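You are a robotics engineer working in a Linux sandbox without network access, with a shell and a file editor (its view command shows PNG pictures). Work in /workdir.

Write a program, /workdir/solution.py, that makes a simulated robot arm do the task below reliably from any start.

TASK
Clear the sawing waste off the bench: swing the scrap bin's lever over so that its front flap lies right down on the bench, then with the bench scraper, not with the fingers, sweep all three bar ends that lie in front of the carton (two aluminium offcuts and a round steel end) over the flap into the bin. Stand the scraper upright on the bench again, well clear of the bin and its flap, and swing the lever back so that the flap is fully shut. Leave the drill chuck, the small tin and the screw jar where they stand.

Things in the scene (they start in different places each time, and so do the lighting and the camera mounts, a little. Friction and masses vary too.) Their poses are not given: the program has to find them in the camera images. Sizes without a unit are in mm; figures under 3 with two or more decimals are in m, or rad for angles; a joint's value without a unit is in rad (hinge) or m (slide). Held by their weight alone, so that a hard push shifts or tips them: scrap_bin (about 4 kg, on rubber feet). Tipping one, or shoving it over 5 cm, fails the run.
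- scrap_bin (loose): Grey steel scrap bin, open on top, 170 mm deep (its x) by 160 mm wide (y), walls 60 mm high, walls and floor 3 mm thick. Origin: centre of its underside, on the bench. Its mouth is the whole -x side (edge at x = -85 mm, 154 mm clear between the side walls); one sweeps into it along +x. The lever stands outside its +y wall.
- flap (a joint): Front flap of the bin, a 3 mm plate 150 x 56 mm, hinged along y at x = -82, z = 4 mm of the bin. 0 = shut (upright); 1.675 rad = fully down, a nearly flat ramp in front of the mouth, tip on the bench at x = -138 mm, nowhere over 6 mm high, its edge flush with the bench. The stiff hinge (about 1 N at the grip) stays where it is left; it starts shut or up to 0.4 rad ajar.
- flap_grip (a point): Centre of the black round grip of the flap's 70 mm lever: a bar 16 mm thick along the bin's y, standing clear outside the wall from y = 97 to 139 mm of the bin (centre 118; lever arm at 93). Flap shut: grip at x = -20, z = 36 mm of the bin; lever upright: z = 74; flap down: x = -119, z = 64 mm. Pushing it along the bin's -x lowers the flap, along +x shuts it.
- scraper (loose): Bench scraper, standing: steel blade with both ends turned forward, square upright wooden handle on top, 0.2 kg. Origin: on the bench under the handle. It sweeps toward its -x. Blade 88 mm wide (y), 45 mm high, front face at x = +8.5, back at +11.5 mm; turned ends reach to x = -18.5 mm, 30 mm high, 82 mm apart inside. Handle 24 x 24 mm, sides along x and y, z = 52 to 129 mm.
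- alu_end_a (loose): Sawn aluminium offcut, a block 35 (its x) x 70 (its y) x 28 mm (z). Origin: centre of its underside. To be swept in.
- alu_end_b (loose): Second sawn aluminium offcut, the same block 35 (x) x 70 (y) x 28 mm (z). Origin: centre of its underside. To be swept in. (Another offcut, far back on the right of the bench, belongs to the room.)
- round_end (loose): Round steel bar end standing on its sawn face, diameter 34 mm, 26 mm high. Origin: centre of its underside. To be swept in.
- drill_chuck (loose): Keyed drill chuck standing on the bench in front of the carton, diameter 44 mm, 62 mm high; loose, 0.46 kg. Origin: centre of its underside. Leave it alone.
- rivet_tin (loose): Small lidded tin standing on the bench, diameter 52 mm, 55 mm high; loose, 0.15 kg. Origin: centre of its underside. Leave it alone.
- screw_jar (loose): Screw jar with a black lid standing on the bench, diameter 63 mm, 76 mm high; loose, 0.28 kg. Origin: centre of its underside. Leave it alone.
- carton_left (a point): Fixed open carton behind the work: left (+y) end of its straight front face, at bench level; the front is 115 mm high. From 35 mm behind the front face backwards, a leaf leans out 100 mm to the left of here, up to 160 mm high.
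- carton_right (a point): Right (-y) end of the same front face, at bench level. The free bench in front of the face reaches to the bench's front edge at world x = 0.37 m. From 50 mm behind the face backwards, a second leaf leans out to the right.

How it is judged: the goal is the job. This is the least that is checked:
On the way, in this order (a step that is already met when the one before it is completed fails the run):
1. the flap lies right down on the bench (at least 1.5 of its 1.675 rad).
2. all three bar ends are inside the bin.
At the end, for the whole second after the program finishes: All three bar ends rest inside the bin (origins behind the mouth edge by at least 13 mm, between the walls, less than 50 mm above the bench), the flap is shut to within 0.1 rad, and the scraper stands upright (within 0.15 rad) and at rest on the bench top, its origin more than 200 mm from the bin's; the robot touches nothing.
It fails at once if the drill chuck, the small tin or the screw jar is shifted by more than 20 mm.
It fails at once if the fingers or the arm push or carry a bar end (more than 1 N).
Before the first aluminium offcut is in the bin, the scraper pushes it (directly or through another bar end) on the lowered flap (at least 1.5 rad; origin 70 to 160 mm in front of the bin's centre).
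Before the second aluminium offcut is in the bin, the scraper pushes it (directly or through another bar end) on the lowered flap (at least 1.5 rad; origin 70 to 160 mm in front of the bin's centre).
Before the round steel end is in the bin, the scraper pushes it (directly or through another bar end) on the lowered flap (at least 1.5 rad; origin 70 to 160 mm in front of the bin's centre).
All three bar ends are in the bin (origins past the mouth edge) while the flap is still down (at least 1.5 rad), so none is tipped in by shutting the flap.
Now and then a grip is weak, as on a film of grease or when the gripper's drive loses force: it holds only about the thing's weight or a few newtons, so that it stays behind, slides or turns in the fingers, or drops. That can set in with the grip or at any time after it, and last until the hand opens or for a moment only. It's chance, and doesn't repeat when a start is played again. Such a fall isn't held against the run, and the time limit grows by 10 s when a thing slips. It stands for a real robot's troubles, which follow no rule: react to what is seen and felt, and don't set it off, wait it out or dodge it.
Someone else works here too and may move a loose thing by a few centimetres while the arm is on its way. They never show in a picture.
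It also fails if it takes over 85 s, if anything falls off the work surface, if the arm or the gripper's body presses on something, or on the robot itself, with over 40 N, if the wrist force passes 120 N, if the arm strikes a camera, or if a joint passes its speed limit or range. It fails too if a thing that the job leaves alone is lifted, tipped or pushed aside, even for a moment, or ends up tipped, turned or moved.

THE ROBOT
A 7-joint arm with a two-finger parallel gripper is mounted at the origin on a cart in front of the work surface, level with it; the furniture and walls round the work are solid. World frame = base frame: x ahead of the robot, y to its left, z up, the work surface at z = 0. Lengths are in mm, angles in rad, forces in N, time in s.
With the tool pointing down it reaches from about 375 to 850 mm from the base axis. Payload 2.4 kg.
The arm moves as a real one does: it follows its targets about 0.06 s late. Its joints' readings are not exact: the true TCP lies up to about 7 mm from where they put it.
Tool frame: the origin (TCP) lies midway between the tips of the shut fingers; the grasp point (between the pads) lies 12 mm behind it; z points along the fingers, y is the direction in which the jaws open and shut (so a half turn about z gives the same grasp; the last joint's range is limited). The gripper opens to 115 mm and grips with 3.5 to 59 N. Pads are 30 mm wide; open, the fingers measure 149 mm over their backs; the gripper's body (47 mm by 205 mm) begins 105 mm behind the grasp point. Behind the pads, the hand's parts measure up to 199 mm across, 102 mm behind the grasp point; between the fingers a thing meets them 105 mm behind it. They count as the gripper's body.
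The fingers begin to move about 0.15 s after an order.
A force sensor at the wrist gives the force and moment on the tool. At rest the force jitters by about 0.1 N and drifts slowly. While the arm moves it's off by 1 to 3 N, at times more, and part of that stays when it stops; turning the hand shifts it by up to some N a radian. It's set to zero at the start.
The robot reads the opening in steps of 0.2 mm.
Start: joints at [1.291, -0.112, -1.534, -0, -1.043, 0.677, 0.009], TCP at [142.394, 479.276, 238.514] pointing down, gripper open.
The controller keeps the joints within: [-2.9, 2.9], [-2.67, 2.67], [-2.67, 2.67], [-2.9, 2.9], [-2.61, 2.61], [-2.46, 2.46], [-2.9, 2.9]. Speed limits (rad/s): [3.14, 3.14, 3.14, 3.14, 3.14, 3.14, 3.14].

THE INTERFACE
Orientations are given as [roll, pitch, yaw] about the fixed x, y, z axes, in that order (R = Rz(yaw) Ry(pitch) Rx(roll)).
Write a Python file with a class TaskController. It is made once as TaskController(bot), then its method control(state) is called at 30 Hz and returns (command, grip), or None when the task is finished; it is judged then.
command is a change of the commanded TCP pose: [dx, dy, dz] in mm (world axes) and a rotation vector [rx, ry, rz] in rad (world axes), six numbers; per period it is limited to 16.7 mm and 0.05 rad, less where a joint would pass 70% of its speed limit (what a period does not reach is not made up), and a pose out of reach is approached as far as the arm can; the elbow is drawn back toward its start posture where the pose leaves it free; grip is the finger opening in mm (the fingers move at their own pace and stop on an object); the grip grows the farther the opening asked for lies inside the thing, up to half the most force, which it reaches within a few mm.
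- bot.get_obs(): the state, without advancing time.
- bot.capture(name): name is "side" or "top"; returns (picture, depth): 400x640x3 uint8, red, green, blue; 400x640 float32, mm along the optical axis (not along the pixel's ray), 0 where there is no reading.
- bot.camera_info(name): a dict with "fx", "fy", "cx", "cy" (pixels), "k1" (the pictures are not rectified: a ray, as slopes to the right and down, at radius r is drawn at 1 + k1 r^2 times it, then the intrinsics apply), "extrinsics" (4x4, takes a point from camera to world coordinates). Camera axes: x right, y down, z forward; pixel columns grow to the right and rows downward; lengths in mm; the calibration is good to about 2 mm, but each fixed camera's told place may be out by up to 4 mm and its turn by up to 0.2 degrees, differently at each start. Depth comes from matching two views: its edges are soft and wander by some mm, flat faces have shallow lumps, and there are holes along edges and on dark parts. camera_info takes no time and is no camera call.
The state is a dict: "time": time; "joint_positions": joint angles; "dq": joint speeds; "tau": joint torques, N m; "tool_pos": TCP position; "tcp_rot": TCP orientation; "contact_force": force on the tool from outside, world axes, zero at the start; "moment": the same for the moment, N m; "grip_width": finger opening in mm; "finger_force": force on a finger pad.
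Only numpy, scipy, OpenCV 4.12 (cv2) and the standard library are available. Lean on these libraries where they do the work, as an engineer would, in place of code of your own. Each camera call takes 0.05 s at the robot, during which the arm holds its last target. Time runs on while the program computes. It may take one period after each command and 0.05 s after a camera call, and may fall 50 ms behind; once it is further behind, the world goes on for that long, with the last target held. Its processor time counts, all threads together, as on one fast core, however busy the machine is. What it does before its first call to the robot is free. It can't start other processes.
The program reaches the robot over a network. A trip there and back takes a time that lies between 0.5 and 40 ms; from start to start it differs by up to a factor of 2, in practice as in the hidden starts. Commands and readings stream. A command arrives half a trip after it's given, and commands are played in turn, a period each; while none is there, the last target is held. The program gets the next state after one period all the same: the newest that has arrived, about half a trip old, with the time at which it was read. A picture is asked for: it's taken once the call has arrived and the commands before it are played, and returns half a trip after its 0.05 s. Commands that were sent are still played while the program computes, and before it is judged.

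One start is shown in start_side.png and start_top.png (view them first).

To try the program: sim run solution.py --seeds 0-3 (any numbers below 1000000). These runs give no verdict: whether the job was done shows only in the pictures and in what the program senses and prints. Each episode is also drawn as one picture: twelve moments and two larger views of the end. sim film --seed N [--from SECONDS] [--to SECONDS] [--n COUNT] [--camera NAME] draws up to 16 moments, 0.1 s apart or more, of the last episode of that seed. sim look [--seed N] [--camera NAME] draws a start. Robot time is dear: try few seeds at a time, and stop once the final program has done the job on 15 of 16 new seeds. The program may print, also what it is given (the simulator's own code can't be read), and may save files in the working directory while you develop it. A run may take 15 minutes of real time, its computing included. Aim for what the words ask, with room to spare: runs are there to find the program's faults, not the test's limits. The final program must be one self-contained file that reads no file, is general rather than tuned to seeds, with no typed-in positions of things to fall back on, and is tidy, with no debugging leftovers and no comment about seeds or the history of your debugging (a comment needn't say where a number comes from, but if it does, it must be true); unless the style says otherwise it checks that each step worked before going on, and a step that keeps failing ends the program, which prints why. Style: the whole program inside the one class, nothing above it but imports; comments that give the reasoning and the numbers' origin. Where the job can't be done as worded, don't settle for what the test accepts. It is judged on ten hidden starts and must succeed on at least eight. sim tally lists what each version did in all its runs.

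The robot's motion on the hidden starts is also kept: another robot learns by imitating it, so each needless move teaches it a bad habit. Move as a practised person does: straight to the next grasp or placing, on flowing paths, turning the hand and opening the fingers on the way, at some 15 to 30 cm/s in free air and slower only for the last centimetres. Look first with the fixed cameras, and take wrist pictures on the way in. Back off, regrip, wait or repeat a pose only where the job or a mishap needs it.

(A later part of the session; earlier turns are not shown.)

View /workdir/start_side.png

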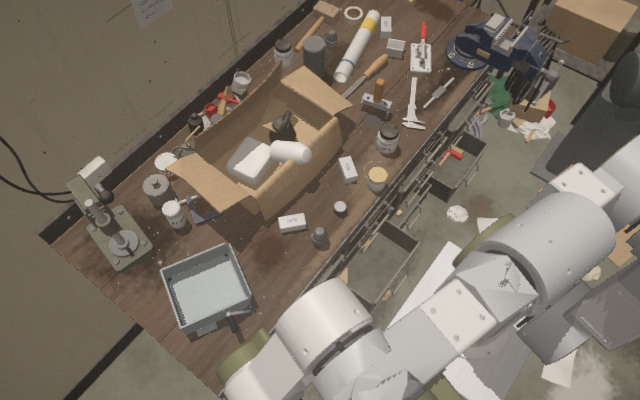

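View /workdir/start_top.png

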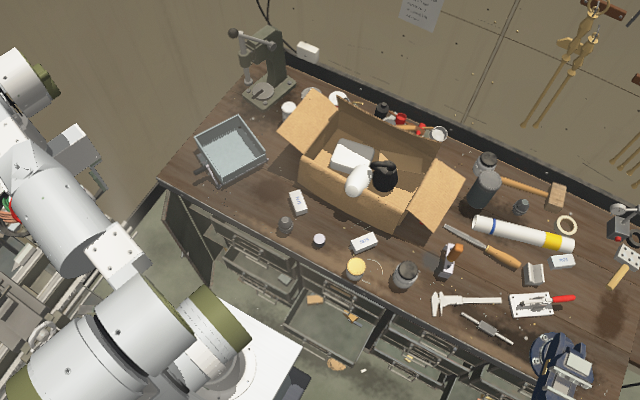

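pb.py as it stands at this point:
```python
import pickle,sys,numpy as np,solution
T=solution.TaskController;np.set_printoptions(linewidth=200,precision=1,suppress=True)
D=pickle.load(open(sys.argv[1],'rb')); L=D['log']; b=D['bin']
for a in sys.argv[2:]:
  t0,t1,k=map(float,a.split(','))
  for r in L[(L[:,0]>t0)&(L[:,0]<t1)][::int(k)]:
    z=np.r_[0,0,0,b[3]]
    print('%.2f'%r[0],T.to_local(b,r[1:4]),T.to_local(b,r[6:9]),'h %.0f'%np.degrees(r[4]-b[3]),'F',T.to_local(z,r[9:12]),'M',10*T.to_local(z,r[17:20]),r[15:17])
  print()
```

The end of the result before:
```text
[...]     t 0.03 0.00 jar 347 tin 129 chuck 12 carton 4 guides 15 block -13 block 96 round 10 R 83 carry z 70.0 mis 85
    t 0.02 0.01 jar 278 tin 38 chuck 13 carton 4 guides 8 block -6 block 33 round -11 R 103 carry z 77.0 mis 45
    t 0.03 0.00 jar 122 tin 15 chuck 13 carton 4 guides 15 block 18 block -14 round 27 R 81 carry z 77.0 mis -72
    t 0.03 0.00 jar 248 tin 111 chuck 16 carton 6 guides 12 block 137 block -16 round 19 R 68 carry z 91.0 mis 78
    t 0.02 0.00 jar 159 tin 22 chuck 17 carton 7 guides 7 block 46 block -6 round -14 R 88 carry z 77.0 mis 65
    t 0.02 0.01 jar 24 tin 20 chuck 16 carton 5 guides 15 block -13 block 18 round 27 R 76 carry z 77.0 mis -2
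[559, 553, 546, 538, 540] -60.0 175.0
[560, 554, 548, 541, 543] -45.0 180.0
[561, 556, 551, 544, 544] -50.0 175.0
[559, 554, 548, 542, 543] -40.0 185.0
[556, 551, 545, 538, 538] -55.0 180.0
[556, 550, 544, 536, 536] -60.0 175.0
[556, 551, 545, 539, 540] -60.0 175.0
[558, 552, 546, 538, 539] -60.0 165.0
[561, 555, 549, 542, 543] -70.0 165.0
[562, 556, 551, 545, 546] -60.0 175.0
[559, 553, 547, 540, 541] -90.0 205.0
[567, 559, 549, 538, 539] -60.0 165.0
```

```bash
cd /workdir; sim run dev.py --seeds 1-4
```

```text
seed 1: ran (27.87 s, 0.32 s of it while the program computed)
  peaks (forces smoothed over 0.04 s; joint_speed as a share of its limit): {'wrist_N': 9.03, 'joint_speed': 0.34}
  printed:
    0.1 flap 0.08 n182
    5.3   touch in swing_lever [395.6 284.6  49.1] f 4.9
    8.9 flap 1.52 n62
    14.0   touch in swing_lever [394.4 285.2  48.2] f 5.9
    17.6 flap 1.54 n69
    22.7   touch in swing_lever [394.2 285.3  48. ] f 5.6
    26.3 flap 1.54 n67
    Stopped at 26.3 s: the flap does not go down
    26.3 END jar [0.6 0.1] tin [ 1.3 -0.3] chuck [ 0.1 -1.2] bin [-0.7 -0. ]
        trave:2.8 swing:2.4 swing:4.9 trave:7.4 trave:3.0 swing:2.0 swing:5.9 trave:9.3 trave:3.4 swing:2.8 swing:5.6 trave:9.5
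    logs/558_340.pkl
seed 2: ran (41.09 s, 0.6 s of it while the program computed)
  peaks (forces smoothed over 0.04 s; joint_speed as a share of its limit): {'wrist_N': 11.07, 'joint_speed': 0.45}; upsets: ['alu_end_a was moved 19 mm at 6.8 s']
  printed:
    0.1 flap 0.20 n162
    5.6   touch in swing_lever [375.3 314.6  47.4] f 4.7
    8.7 flap 1.64 n80
    8.7 b[ 488. -180.    0.  131.] b[439.  52.  -1. 120.] r[490. -49.  -1.   0.]
    8.7 scraper [ 439.5 -314.8    0.    41. ] [ 0.4 -0.7  0.  -2. ]
    12.5 b[ 487. -180.    0.  134.] b[439.  53.  -1. 123.] r[495. -46.  -1.   0.]
    12.5 held [ 0.1  1.  -1.1  0.2] hold [ 0.  0. 72.] w 23.9 ff 29.3
    19.5 b[ 487. -181.    0.  131.] bIN[26. 20. 25.] r[493. -48.  -2.   0.]
    19.5 held [-2.   0.1 -0.2  0.1] hold [-0.1 -0.8 72.8] w 23.9 ff 29.3
    26.0 b[ 488. -180.    0.  132.] bIN[25. 20. 24.] rIN[-16.  -7. -46.]
    26.0 held [ 2.  -3.1  0.2  2.2] hold [ 1.3 -0.9 72.9] w 23.9 ff 29.3
    32.9 bIN[-25.  12.  32.] bIN[42. 26. 44.] rIN[ 22.  -0. -46.]
    32.9 held [2.2 1.3 0.3 1.4] hold [-0.1  0.3 72.7] w 23.9 ff 29.3
    33.9   touch in put_down [435.4  -2.3  72.1] f 8.2
    38.9   touch in swing_lever [445.5 388.1  20.3] f 6.1
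    39.6 flap 0.00 n103
    39.6 END jar [-0.1 -0.1] tin [1.2 0.5] chuck [ 1.4 -0.9] bin [-0.1 -1.4]
        trave:2.8 swing:2.6 swing:4.7 trave:6.9 grasp:2.3 carry:4.6 sweep:3.6 carry:2.8 sweep:3.6 carry:2.9 sweep:3.5 carry:3.4 put_d:8.2 trave:3.1 swing:2.1 swing:6.1 trave:10.2
    logs/553_320.pkl
seed 3: ran (41.65 s, 0.45 s of it while the program computed)
  peaks (forces smoothed over 0.04 s; joint_speed as a share of its limit): {'wrist_N': 12.67, 'joint_speed': 0.44}; upsets: ['alu_end_a was moved 25 mm at 4.4 s']
  printed:
    0.1 flap 0.04 n171
    5.5   touch in swing_lever [374.7 281.   48.1] f 4.9
    9.1 flap 1.56 n75
    9.1 b[ 404. -161.    0.  124.] b[492.  82.   0. 105.] r[447. -62.  -1.   0.]
    9.1 scraper [ 561.5 -405.3    0.   113.7] [ 0.5  0.8  0.  -2. ]
    13.3 b[ 404. -161.    0.  123.] b[491.  83.   0. 105.] r[447. -63.  -0.   0.]
    13.3 held [ 2.9  1.9  1.3 -1.6] hold [ 0.  0. 72.] w 23.9 ff 29.4
    19.3 b[ 404. -162.    0.  121.] bIN[11. 27.  1.] r[447. -62.  -1.   0.]
    19.3 held [ 0.2  2.6 -2.  -0.5] hold [-2.1 -0.6 71.1] w 23.9 ff 29.4
    26.2 b[ 404. -162.    1.  121.] bIN[12. 24.  3.] rIN[-18. -13. -57.] MOVED chuck[-0.9 -0.2  0.   0. ]
    26.2 held [-0.3 -3.1 -1.5  2.6] hold [-2.2 -2.2 72.5] w 23.9 ff 29.4
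    33.4 bIN[-26.  15.  29.] bIN[23. 25. 34.] rIN[ 16. -17. -57.]
    33.4 held [ 0.2 -1.6  0.7  0.4] hold [-2.  -1.2 73.5] w 23.9 ff 29.4
    34.3   touch in put_down [476.1 -15.2  72.3] f 5.7
    39.4   touch in swing_lever [429.2 366.2  19. ] f 5.4
    40.1 flap 0.00 n121
    40.1 END jar [0.7 0.3] tin [0.7 0.2] chuck [-0.4 -0.4] bin [ 0.3 -0.9]
        trave:2.3 swing:2.5 swing:4.9 trave:8.1 grasp:2.7 carry:4.2 sweep:3.3 carry:2.9 sweep:2.8 carry:3.4 sweep:2.8 carry:3.2 put_d:5.7 trave:3.7 swing:1.5 swing:5.4 trave:9.2
    logs/545_316.pkl
seed 4: ran (42.71 s, 0.51 s of it while the program computed)
  peaks (forces smoothed over 0.04 s; joint_speed as a share of its limit): {'wrist_N': 14.16, 'joint_speed': 0.43}
  printed:
    0.1 flap 0.24 n174
    5.5   touch in swing_lever [399.2 322.4  48.1] f 5.5
    9.0 flap 1.60 n66
    9.0 b[500.  63.  -0. 152.] b[ 483. -172.    1.   42.] r[470. -74.  -1.   0.]
    9.0 scraper [ 561.5 -395.1    0.    55. ] [-1.3  0.1  0.   0.9]
    13.1 b[499.  62.  -1. 153.] b[ 482. -171.   -0.   41.] r[472. -72.  -1.   0.]
    13.1 held [0.2 0.4 0.1 0.4] hold [ 0.  0. 72.] w 23.9 ff 29.5
    19.8 bIN[28. 37. 88.] b[ 482. -173.   -0.   40.] r[471. -73.   1.   0.]
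    19.8 held [-0.6 -0.9 -1.9  0.6] hold [-0.1 -0.4 71.9] w 23.9 ff 29.5
    27.0 bIN[27. 37. 87.] b[ 483. -172.   -0.   42.] rIN[-21. -11. -46.]
    27.0 held [ 1.2  1.4 -0.4  1.1] hold [ 0.3 -0.1 73.2] w 23.9 ff 29.5
    34.3 bIN[29. 37. 83.] bIN[-33.   9.  34.] rIN[-21. -11. -46.]
    34.3 held [-0.  -0.5  1.   0.3] hold [-0.6 -1.5 73.6] w 23.9 ff 29.5
    35.3   touch in put_down [474.1 -13.4  72.1] f 9.4
    40.5   touch in swing_lever [468.8 396.   18.8] f 5.5
    41.2 flap 0.00 n130
    41.2 END jar [ 0.4 -1.1] tin [0.7 0.5] chuck [-1.3  0.5] bin [-0.1 -1.4]
        trave:2.3 swing:2.8 swing:5.5 trave:8.7 grasp:2.8 carry:3.7 sweep:3.3 carry:2.9 sweep:3.2 carry:2.9 sweep:3.2 carry:4.8 put_d:9.4 trave:3.7 swing:2.0 swing:5.5 trave:6.7
    logs/573_325.pkl
seed 1 drawn, picture: /workdir/pics/film_21_1.png
seed 2 drawn, picture: /workdir/pics/film_21_2.png
seed 3 drawn, picture: /workdir/pics/film_21_3.png
seed 4 drawn, picture: /workdir/pics/film_21_4.png
4 run
```

```bash
cd /workdir; cat > rp.py <<'E'
import pickle,numpy as np,solution,glob,cv2
from types import SimpleNamespace as NS
np.set_printoptions(linewidth=200,precision=1,suppress=True)
T=solution.TaskController
def rep(f):
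    D=pickle.load(open(f,'rb')); info={}
    for s in D['shots']: E=np.eye(4);E[:3,:3]=s[4];E[:3,3]=s[5]; info[s[1]]=dict(s[6],extrinsics=E)
    t=T(NS(camera_info=info.get,get_obs=lambda:dict(tcp_rot=[3.14,0,0]))); t.bin=D['bin']
    return t,D,[(s[0],t.make_view(t.cameras[s[1]],s[2],s[3])) for s in D['shots']]
if __name__=='__main__':
  ims=[]
  for f in sorted(glob.glob('logs/*')):
    t,D,V=rep(f); L=D['log']; print(f,[t.to_local(t.bin,L[np.searchsorted(L[:,0],e[1]),6:9]) for e in D['ev'] if e[2]=='swing_lever' and not e[3]])
    for tt,v in V[3:7]:
        o=[]
        for x in (-160,-128,-115,-100,-40):
            P=t.to_world(t.bin,np.array([[x+dx,y,3.] for y in range(-60,61,3) for dx in (-3,0,3)])); u,w=t.project(v.camera,P)
            o.append(np.nanmedian(v.height[w.round().astype(int),u.round().astype(int)]))
        print('  %.1f'%tt,v.camera.name,np.array(o),t.flap_angle([v],t.bin))
    v=V[3][1]; u,w=t.project(v.camera,t.to_world(t.bin,np.array([-90,30,20.]))); ims.append(cv2.resize(cv2.getRectSubPix(np.ascontiguousarray(v.picture[...,::-1]),(95,95),(float(u),float(w))),None,fx=4,fy=4,interpolation=2))
  cv2.imwrite('a.png',np.hstack(ims))
E
python3 rp.py 2>/dev/null; python3 pb.py logs/558_340.pkl 4.7,6.0,2 ; python3 pb.py logs/553_320.pkl 37.6,39.6,2; python3 pl.py logs/573_325.pkl; cp a.png c.png; python3 rp.py >/dev/null 2>&1
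```

View /workdir/a.png

View /workdir/c.png

```text
logs/545_316.pkl [array([-122.5,  123.5,   48.1]), array([-21.3, 124.2,  19. ])]
  9.1 side [0.1 0.1 1.8 3.1 3.5] (1.5600000000000003, np.float64(74.76219513862436))
  9.1 top [640.9 650.1 655.3 653.6 651.3] (1.2800000000000002, np.float64(1.9635592222090938))
  13.3 side [-0.  -0.9  1.3  2.6  3.7] (1.5800000000000003, np.float64(72.53107866263858))
  13.3 top [ -0.6   2.9   4.8   7.3 647. ] (1.2200000000000002, np.float64(2.049535245411192))
logs/553_320.pkl [array([-127.1,  123.8,   47.4]), array([-25.4, 124.3,  20.2])]
  8.7 side [1.7 1.  1.5 2.4 3.6] (1.6400000000000003, np.float64(55.46991456465595))
  8.7 top [3.4 0.9 1.1 3.1 4.3] (1.675, np.float64(26.05356766572467))
  12.5 side [0.1 0.9 1.7 2.7 3. ] (1.6200000000000003, np.float64(54.01921608450289))
  12.5 top [630.5 641.7 645.2 650.2 659.1] (0.0, np.float64(0.6627982859062431))
logs/558_340.pkl [array([-119.2,  122.7,   49.1]), array([-119.1,  124.1,   48.2]), array([-119.1,  124.4,   48. ])]
  8.9 side [0.1 0.3 2.4 4.7 2.5] (1.5200000000000002, np.float64(62.15090985917392))
  8.9 top [  3.2  13.6 634.5 626.8 654.1] (1.3400000000000003, np.float64(1.1596713639532048))
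  12.6 top [-1.   1.2  2.7  4.1  3.8] (0.0, np.float64(1.9292562012040897))
  17.6 side [-0.1  0.5  2.   3.6  2.6] (1.5400000000000003, np.float64(68.52033415414306))
logs/565_321.pkl [array([-125.7,  123.9,   46.3]), array([-25.4, 124.1,  23.2])]
  9.2 side [0.8 1.3 2.5 3.7 2.7] (1.6600000000000001, np.float64(61.28210791052956))
  9.2 top [-1.9 -0.3  1.5  3.2  2.3] (1.675, np.float64(20.27397441273891))
  13.0 side [-0.1  1.   2.6  3.5  2.8] (1.6400000000000003, np.float64(58.82230880260077))
  13.0 top [633.1 650.5 653.7 658.4 667.2] (1.2600000000000002, np.float64(1.7820072906974418))
logs/573_325.pkl [array([-121.9,  123.8,   48.1]), array([-20.5, 124.1,  18.7])]
  9.0 side [-0.5  1.   2.2  3.3  2.6] (1.6000000000000003, np.float64(65.5014071197859))
  9.0 top [654.6 652.6 644.6 646.7  35.3] (1.2200000000000002, np.float64(1.3216466284796362))
  13.1 side [-1.2  0.5  2.4  3.3  3.4] (1.6400000000000003, np.float64(70.43826034998204))
  13.1 top [633.1 650.3 652.5 656.  658.5] (0.0, np.float64(2.1658959209794952))
4.73 [-107.8  124.    55. ] [-95.1 122.7  60.1] h 0 F [0.  4.1 0.8] M [ 1.1 -1.2  0.2] [22.   0.3]
4.80 [-112.4  124.    53. ] [-101.4  122.6   58.7] h 0 F [-0.4  4.3  0.4] M [ 0.9 -0.8  0.2] [22.   0.3]
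4.87 [-115.5  124.    51.4] [-107.7  122.6   56.9] h 0 F [-0.6  4.3 -0.3] M [1.  0.  0.3] [22.   0.3]
4.93 [-117.4  124.    50.3] [-112.7  122.8   55. ] h 0 F [-1.6  4.7 -0.7] M [1.  0.8 0.4] [22.   0.2]
5.00 [-119.2  124.    49.3] [-115.7  122.8   53.5] h 0 F [-2.   4.5 -0.1] M [0.6 1.1 0.4] [22.   0.2]
5.07 [-120.8  124.    48.2] [-116.8  122.6   52.3] h 0 F [-1.   4.3 -0.1] M [0.2 0.5 0.3] [22.   0.2]
5.13 [-122.7  124.    47.5] [-118.2  122.7   50.7] h 0 F [-0.2  3.6  0. ] M [-0.1  0.4  0.3] [22.   0.2]
5.20 [-124.8  124.    47.1] [-119.1  122.8   49.3] h 0 F [1.5 4.4 1.3] M [ 0.8 -5.8  0.2] [22.   1.6]
5.27 [-119.1  122.8   49.1] [-119.1  122.8   49.1] h 0 F [4.6 5.4 0.7] M [  3.2 -11.7   0.3] [22.   2.8]
5.33 [-118.9  122.8   49.9] [-119.2  122.7   49.2] h -0 F [ 7.6  5.9 -1.6] M [  3.5 -19.6   0.1] [22.   4.7]
5.40 [-118.   122.8   52.9] [-119.   122.6   49.3] h -0 F [2.2 6.2 0. ] M [ 4.8 -5.2  0.8] [22.   1.2]
5.47 [-116.6  122.8   58.9] [-119.1  122.4   49.7] h -0 F [ 2.6  4.1 -3.1] M [-0.1 -6.3  0.1] [22.   1.7]
5.53 [-116.1  122.8   68.2] [-120.7  122.8   52.3] h 0 F [-1.7  3.  -1.1] M [-0.7  2.5  0.3] [25.4  0. ]
5.60 [-116.8  122.8   80.3] [-120.4  124.1   57.4] h 0 F [-0.3  4.8 -2.5] M [0.1 1.4 0.4] [32.6  0. ]
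5.67 [-118.2  122.4   92.5] [-120.1  124.4   66.7] h 0 F [-1.4  3.8 -2.5] M [0.2 1.5 0.4] [40.5  0. ]
5.73 [-120.9  120.8  101.6] [-119.6  123.6   80.7] h 0 F [-0.6  5.  -1.1] M [0.1 1.8 0.4] [48.7  0. ]
5.80 [-126.  117.  108.] [-117.9  122.5   95.5] h 1 F [-0.6  3.8  0.2] M [-0.   1.1  0.4] [56.4  0. ]
5.87 [-133.9  110.7  113.5] [-118.7  120.7  106. ] h 2 F [0.7 4.9 0.9] M [ 1.  -0.1  0.4] [59.1  0. ]
5.93 [-144.   102.6  119.7] [-125.7  116.2  111.4] h 4 F [-0.3  4.5 -0.7] M [0.5 0.7 0.4] [59.8  0. ]

37.63 [-93.9 124.   57.4] [-109.2  124.8   52. ] h -0 F [-5.5  1.4  2.2] M [0.4 8.4 0.4] [24.3  1.4]
37.70 [-87.5 124.   58.4] [-101.2  124.7   54.2] h -0 F [-4.4  1.3  1.6] M [0.5 5.5 0.3] [22.6  1.1]
37.77 [-81.1 124.   58.8] [-93.7 124.6  55.6] h -0 F [-2.6  0.8  1.3] M [0.2 4.2 0.2] [22.2  0.9]
37.83 [-74.7 124.   58.5] [-87.4 124.6  55.9] h -0 F [-2.6  0.4  1.4] M [0.1 3.7 0.3] [22.   0.8]
37.90 [-68.3 124.   57.6] [-80.9 124.6  55.8] h -0 F [-3.3  1.3  2.3] M [0.1 3.1 0.3] [22.   0.8]
37.97 [-62.1 124.   56.1] [-74.3 124.6  55.1] h -0 F [-2.5  1.2  2.5] M [0.1 2.4 0.2] [22.   0.7]
38.03 [-56.  124.   53.9] [-67.8 124.6  53.7] h -0 F [-3.   0.8  1.6] M [0.1 1.8 0.2] [22.   0.6]
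38.10 [-50.2 124.   51.1] [-61.5 124.6  51.6] h -0 F [-2.9  1.   0.6] M [0.  1.2 0.2] [22.   0.6]
38.17 [-44.7 124.   47.7] [-55.4 124.6  49. ] h -0 F [-1.7  1.6  0.3] M [0.1 0.8 0.2] [22.   0.5]
38.23 [-39.5 124.   43.8] [-49.6 124.6  45.7] h -0 F [-2.8  0.6  1.9] M [-0.   0.3  0.2] [22.   0.5]
38.30 [-34.8 124.   39.4] [-44.2 124.6  41.8] h -0 F [-3.6  1.9  0.3] M [-0.  -0.2  0.2] [22.   0.4]
38.37 [-30.7 124.   34.8] [-39.1 124.6  37.4] h -0 F [-1.1  1.2  1.3] M [-0.  -0.7  0.2] [22.   0.4]
38.43 [-27.8 124.   30.9] [-34.5 124.5  32.5] h -0 F [-1.5  0.2  0.3] M [-0.  -1.3  0.1] [22.   0.4]
38.50 [-26.  124.   28.1] [-30.8 124.5  27. ] h -0 F [-1.2  1.5  0.1] M [-0.2 -2.3  0.2] [22.   0.3]
38.57 [-24.8 124.   26.2] [-28.9 124.6  22. ] h -0 F [-1.1  0.9 -0.6] M [-0.3 -2.6  0.1] [22.   0.3]
38.63 [-23.9 124.   24.5] [-28.1 124.6  19.1] h -0 F [-0.9  1.  -0.7] M [-0.2 -2.9  0.3] [22.   0.3]
38.70 [-22.9 124.   22.7] [-27.8 124.6  19. ] h -0 F [-3.2  1.4 -1.1] M [-0.1 -0.8  0.3] [22.   0.6]
38.77 [-21.7 124.   21.2] [-26.6 124.4  20.1] h -0 F [-3.5  1.4 -0.9] M [-0.2  1.   0.3] [22.  1.]
38.83 [-19.8 124.   20.2] [-25.3 124.3  20.4] h -0 F [-5.4  1.1 -0.4] M [0.1 5.6 0.4] [22.   2.1]
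38.90 [-25.5 124.3  20.5] [-25.4 124.3  20.2] h 0 F [-7.1  1.4  4.8] M [ 0.4 13.1  0.4] [22.   3.6]
38.97 [-26.1 124.3  22.2] [-25.8 124.3  19.4] h 0 F [-4.7  0.6  2.8] M [-0.4  5.7  0.6] [22.   1.9]
39.03 [-27.2 124.3  26.5] [-25.7 124.3  19.6] h 0 F [-5.4  0.6 -1.3] M [-1.4  3.6  1. ] [22.   1.6]
39.10 [-25.9 124.3  33.4] [-24.8 124.4  20.8] h 0 F [-1.3  0.8 -2.4] M [ 0.  -4.2  0.1] [23.4  0. ]
39.17 [-22.5 124.3  42.7] [-24.1 124.3  26.1] h 0 F [-2.2  1.3 -1.1] M [-0.2 -3.1  0.2] [29.8  0. ]
39.23 [-18.5 124.3  53.6] [-23.5 124.4  34. ] h 0 F [-1.7  0.9 -0.8] M [-0.2 -3.5  0.1] [34.4  0. ]
39.30 [-15.2 124.3  62.8] [-21.5 124.4  44. ] h 0 F [-2.3  1.  -1.3] M [-0.3 -3.1  0.3] [35.6  0. ]
39.37 [-12.9 124.3  69.2] [-16.  124.2  56.1] h 0 F [-1.4  0.4  1. ] M [-0.3 -3.5  0.2] [36.  0.]
39.43 [-11.6 124.3  72.5] [-10.5 124.1  66.9] h 0 F [1.1 1.3 1.3] M [-0.3 -3.9  0.2] [36.  0.]
39.50 [-11.3 124.3  73.5] [ -8.7 124.1  73.1] h 0 F [-1.1  1.1  1.1] M [-0.2 -3.7  0.1] [36.  0.]
39.57 [-11.2 124.3  73.6] [ -9.  124.2  75.3] h 0 F [-1.5  1.1  0.1] M [-0.2 -3.5  0.1] [36.  0.]
```

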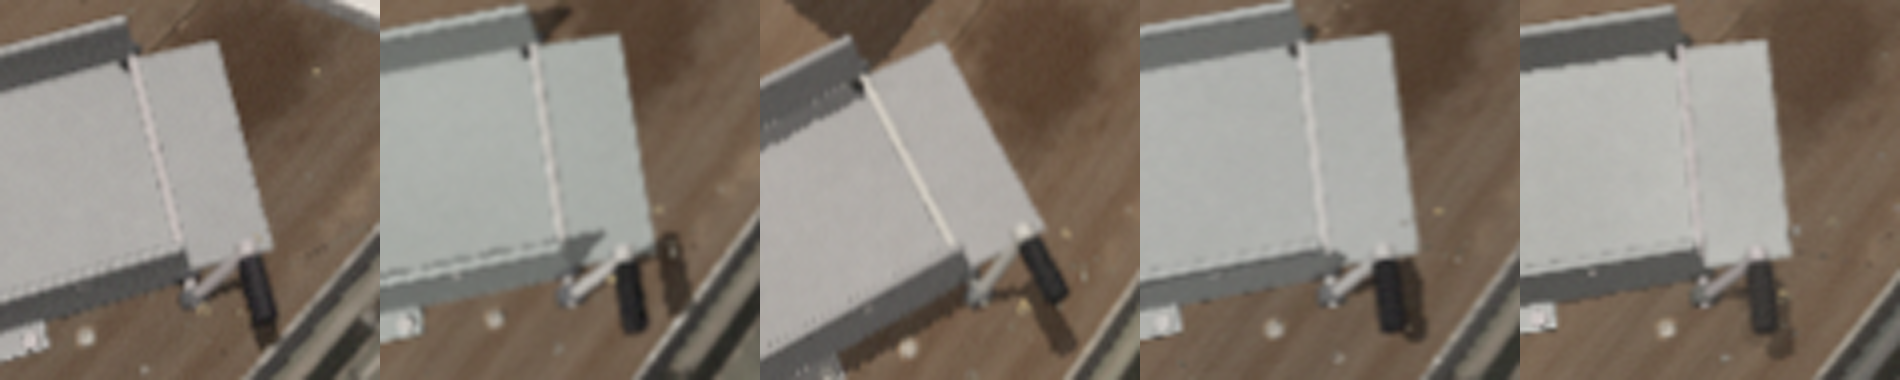

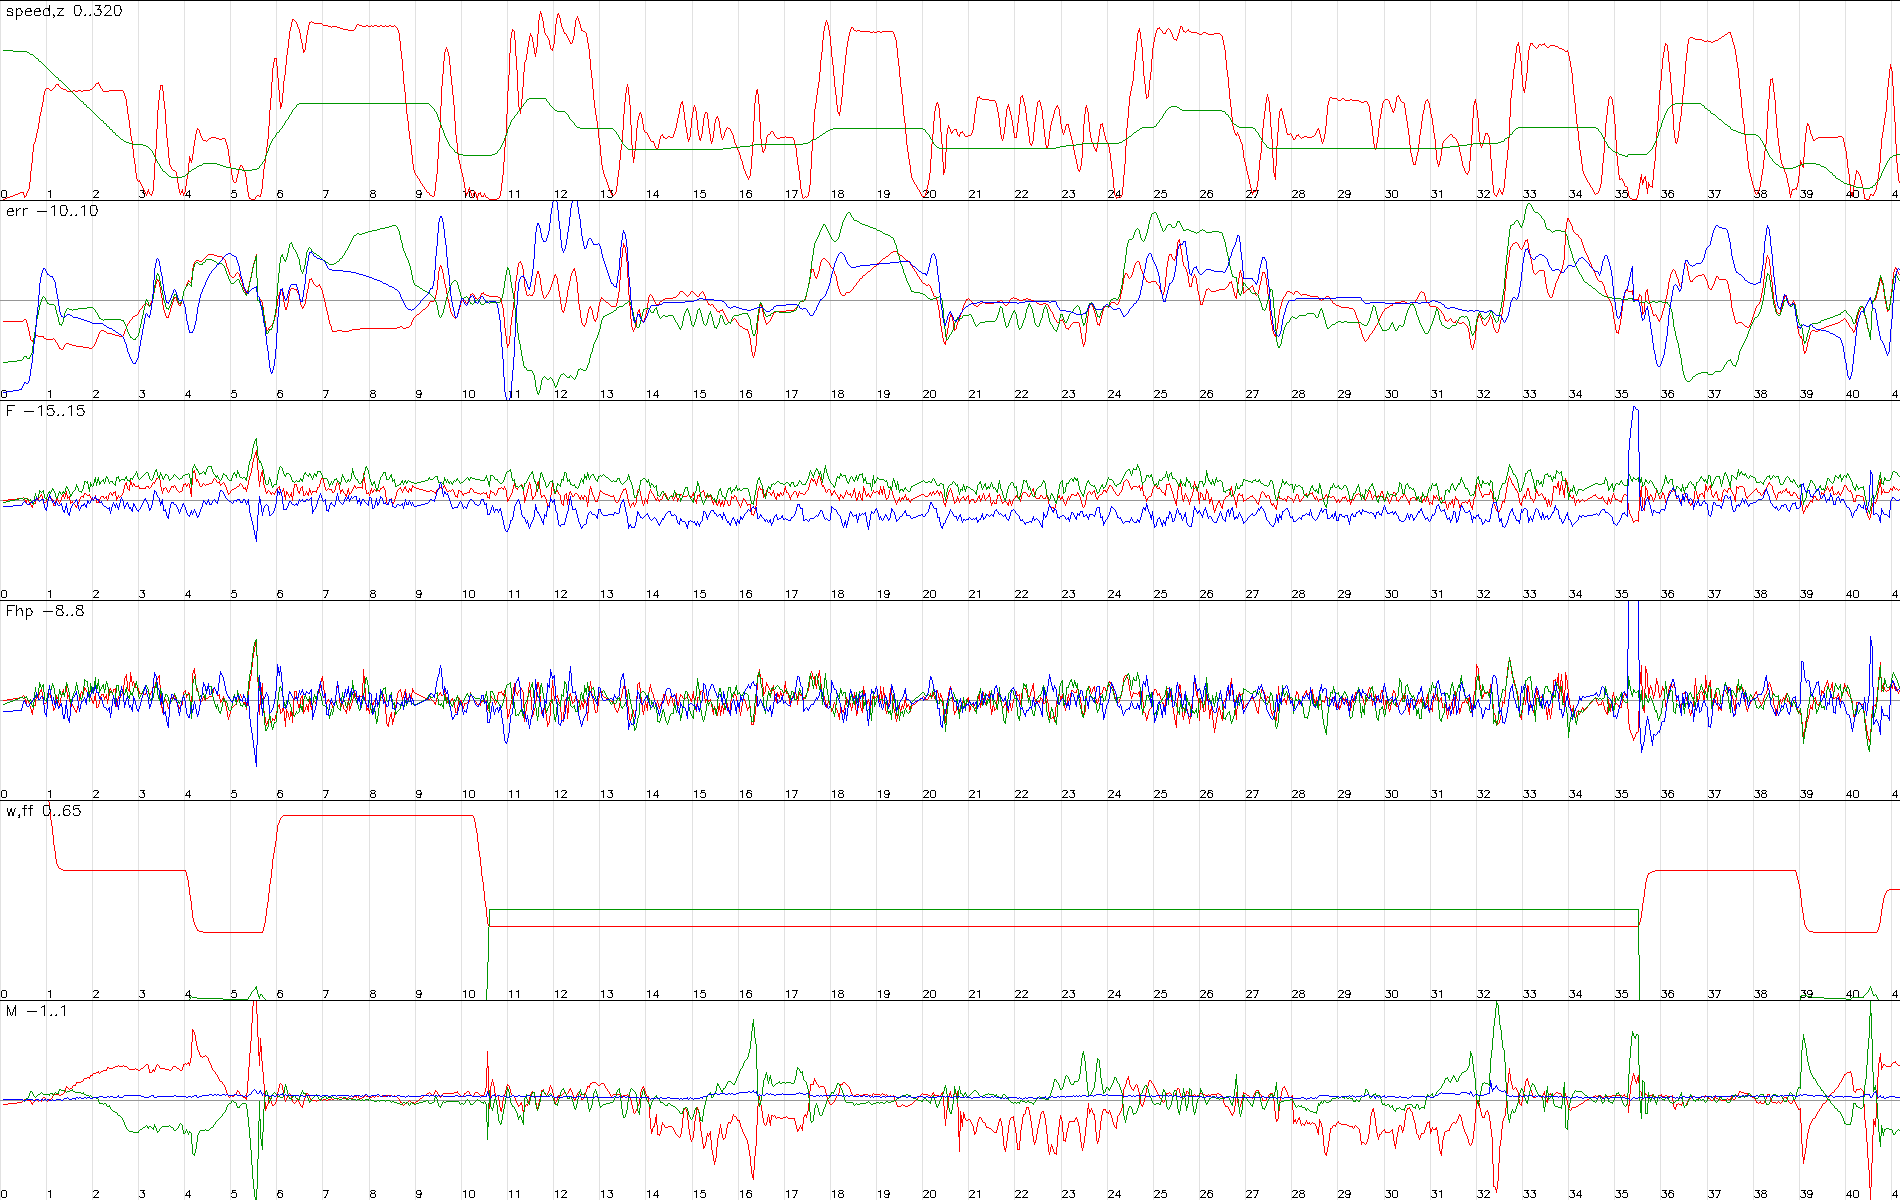

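```bash
cd /workdir; cat > w.py <<'E'
import pickle,glob,numpy as np
for f in sorted(glob.glob('logs/*')):
    D=pickle.load(open(f,'rb')); L=D['log']; t=L[:,0]; fz=L[:,11]; m=np.convolve(fz,np.ones(9)/9)[:len(fz)]
    o=[]
    for e in D['ev']:
        if e[2]=='grasp_scraper': z0=fz[(t>e[1])&(t<e[1]+.25)].mean(); o.append('z0 %.1f'%z0)
        if e[2]=='carry':
            k=(t>e[0]+.5)&(t<e[1])
            if k.any(): o.append('[%.1f %.1f %.1f]'%((m[k]-z0).min(),(m[k]-z0).mean(),(m[k]-z0).max()))
    print(f,*o)
E
python3 w.py
```

```text
logs/545_316.pkl z0 -1.0 [-2.8 -1.7 -0.5] [-2.5 -1.6 -1.3] [-2.3 -1.4 -0.2] [-2.5 -1.7 -1.3]
logs/553_320.pkl z0 -0.7 [-2.1 -1.5 -0.2] [-2.4 -1.8 -1.3] [-3.2 -1.9 -0.8] [-2.3 -1.6 -1.2]
logs/558_340.pkl
logs/565_321.pkl z0 -0.4 [-2.8 -1.9 -0.8] [-2.9 -2.1 -1.3] [-2.7 -1.9 -1.2] [-2.7 -1.8 -0.9]
logs/573_325.pkl z0 -0.5 [-2.7 -1.8 -0.7] [-2.5 -2.0 -1.6] [-2.9 -2.1 -1.2] [-2.7 -1.9 -1.5]
```

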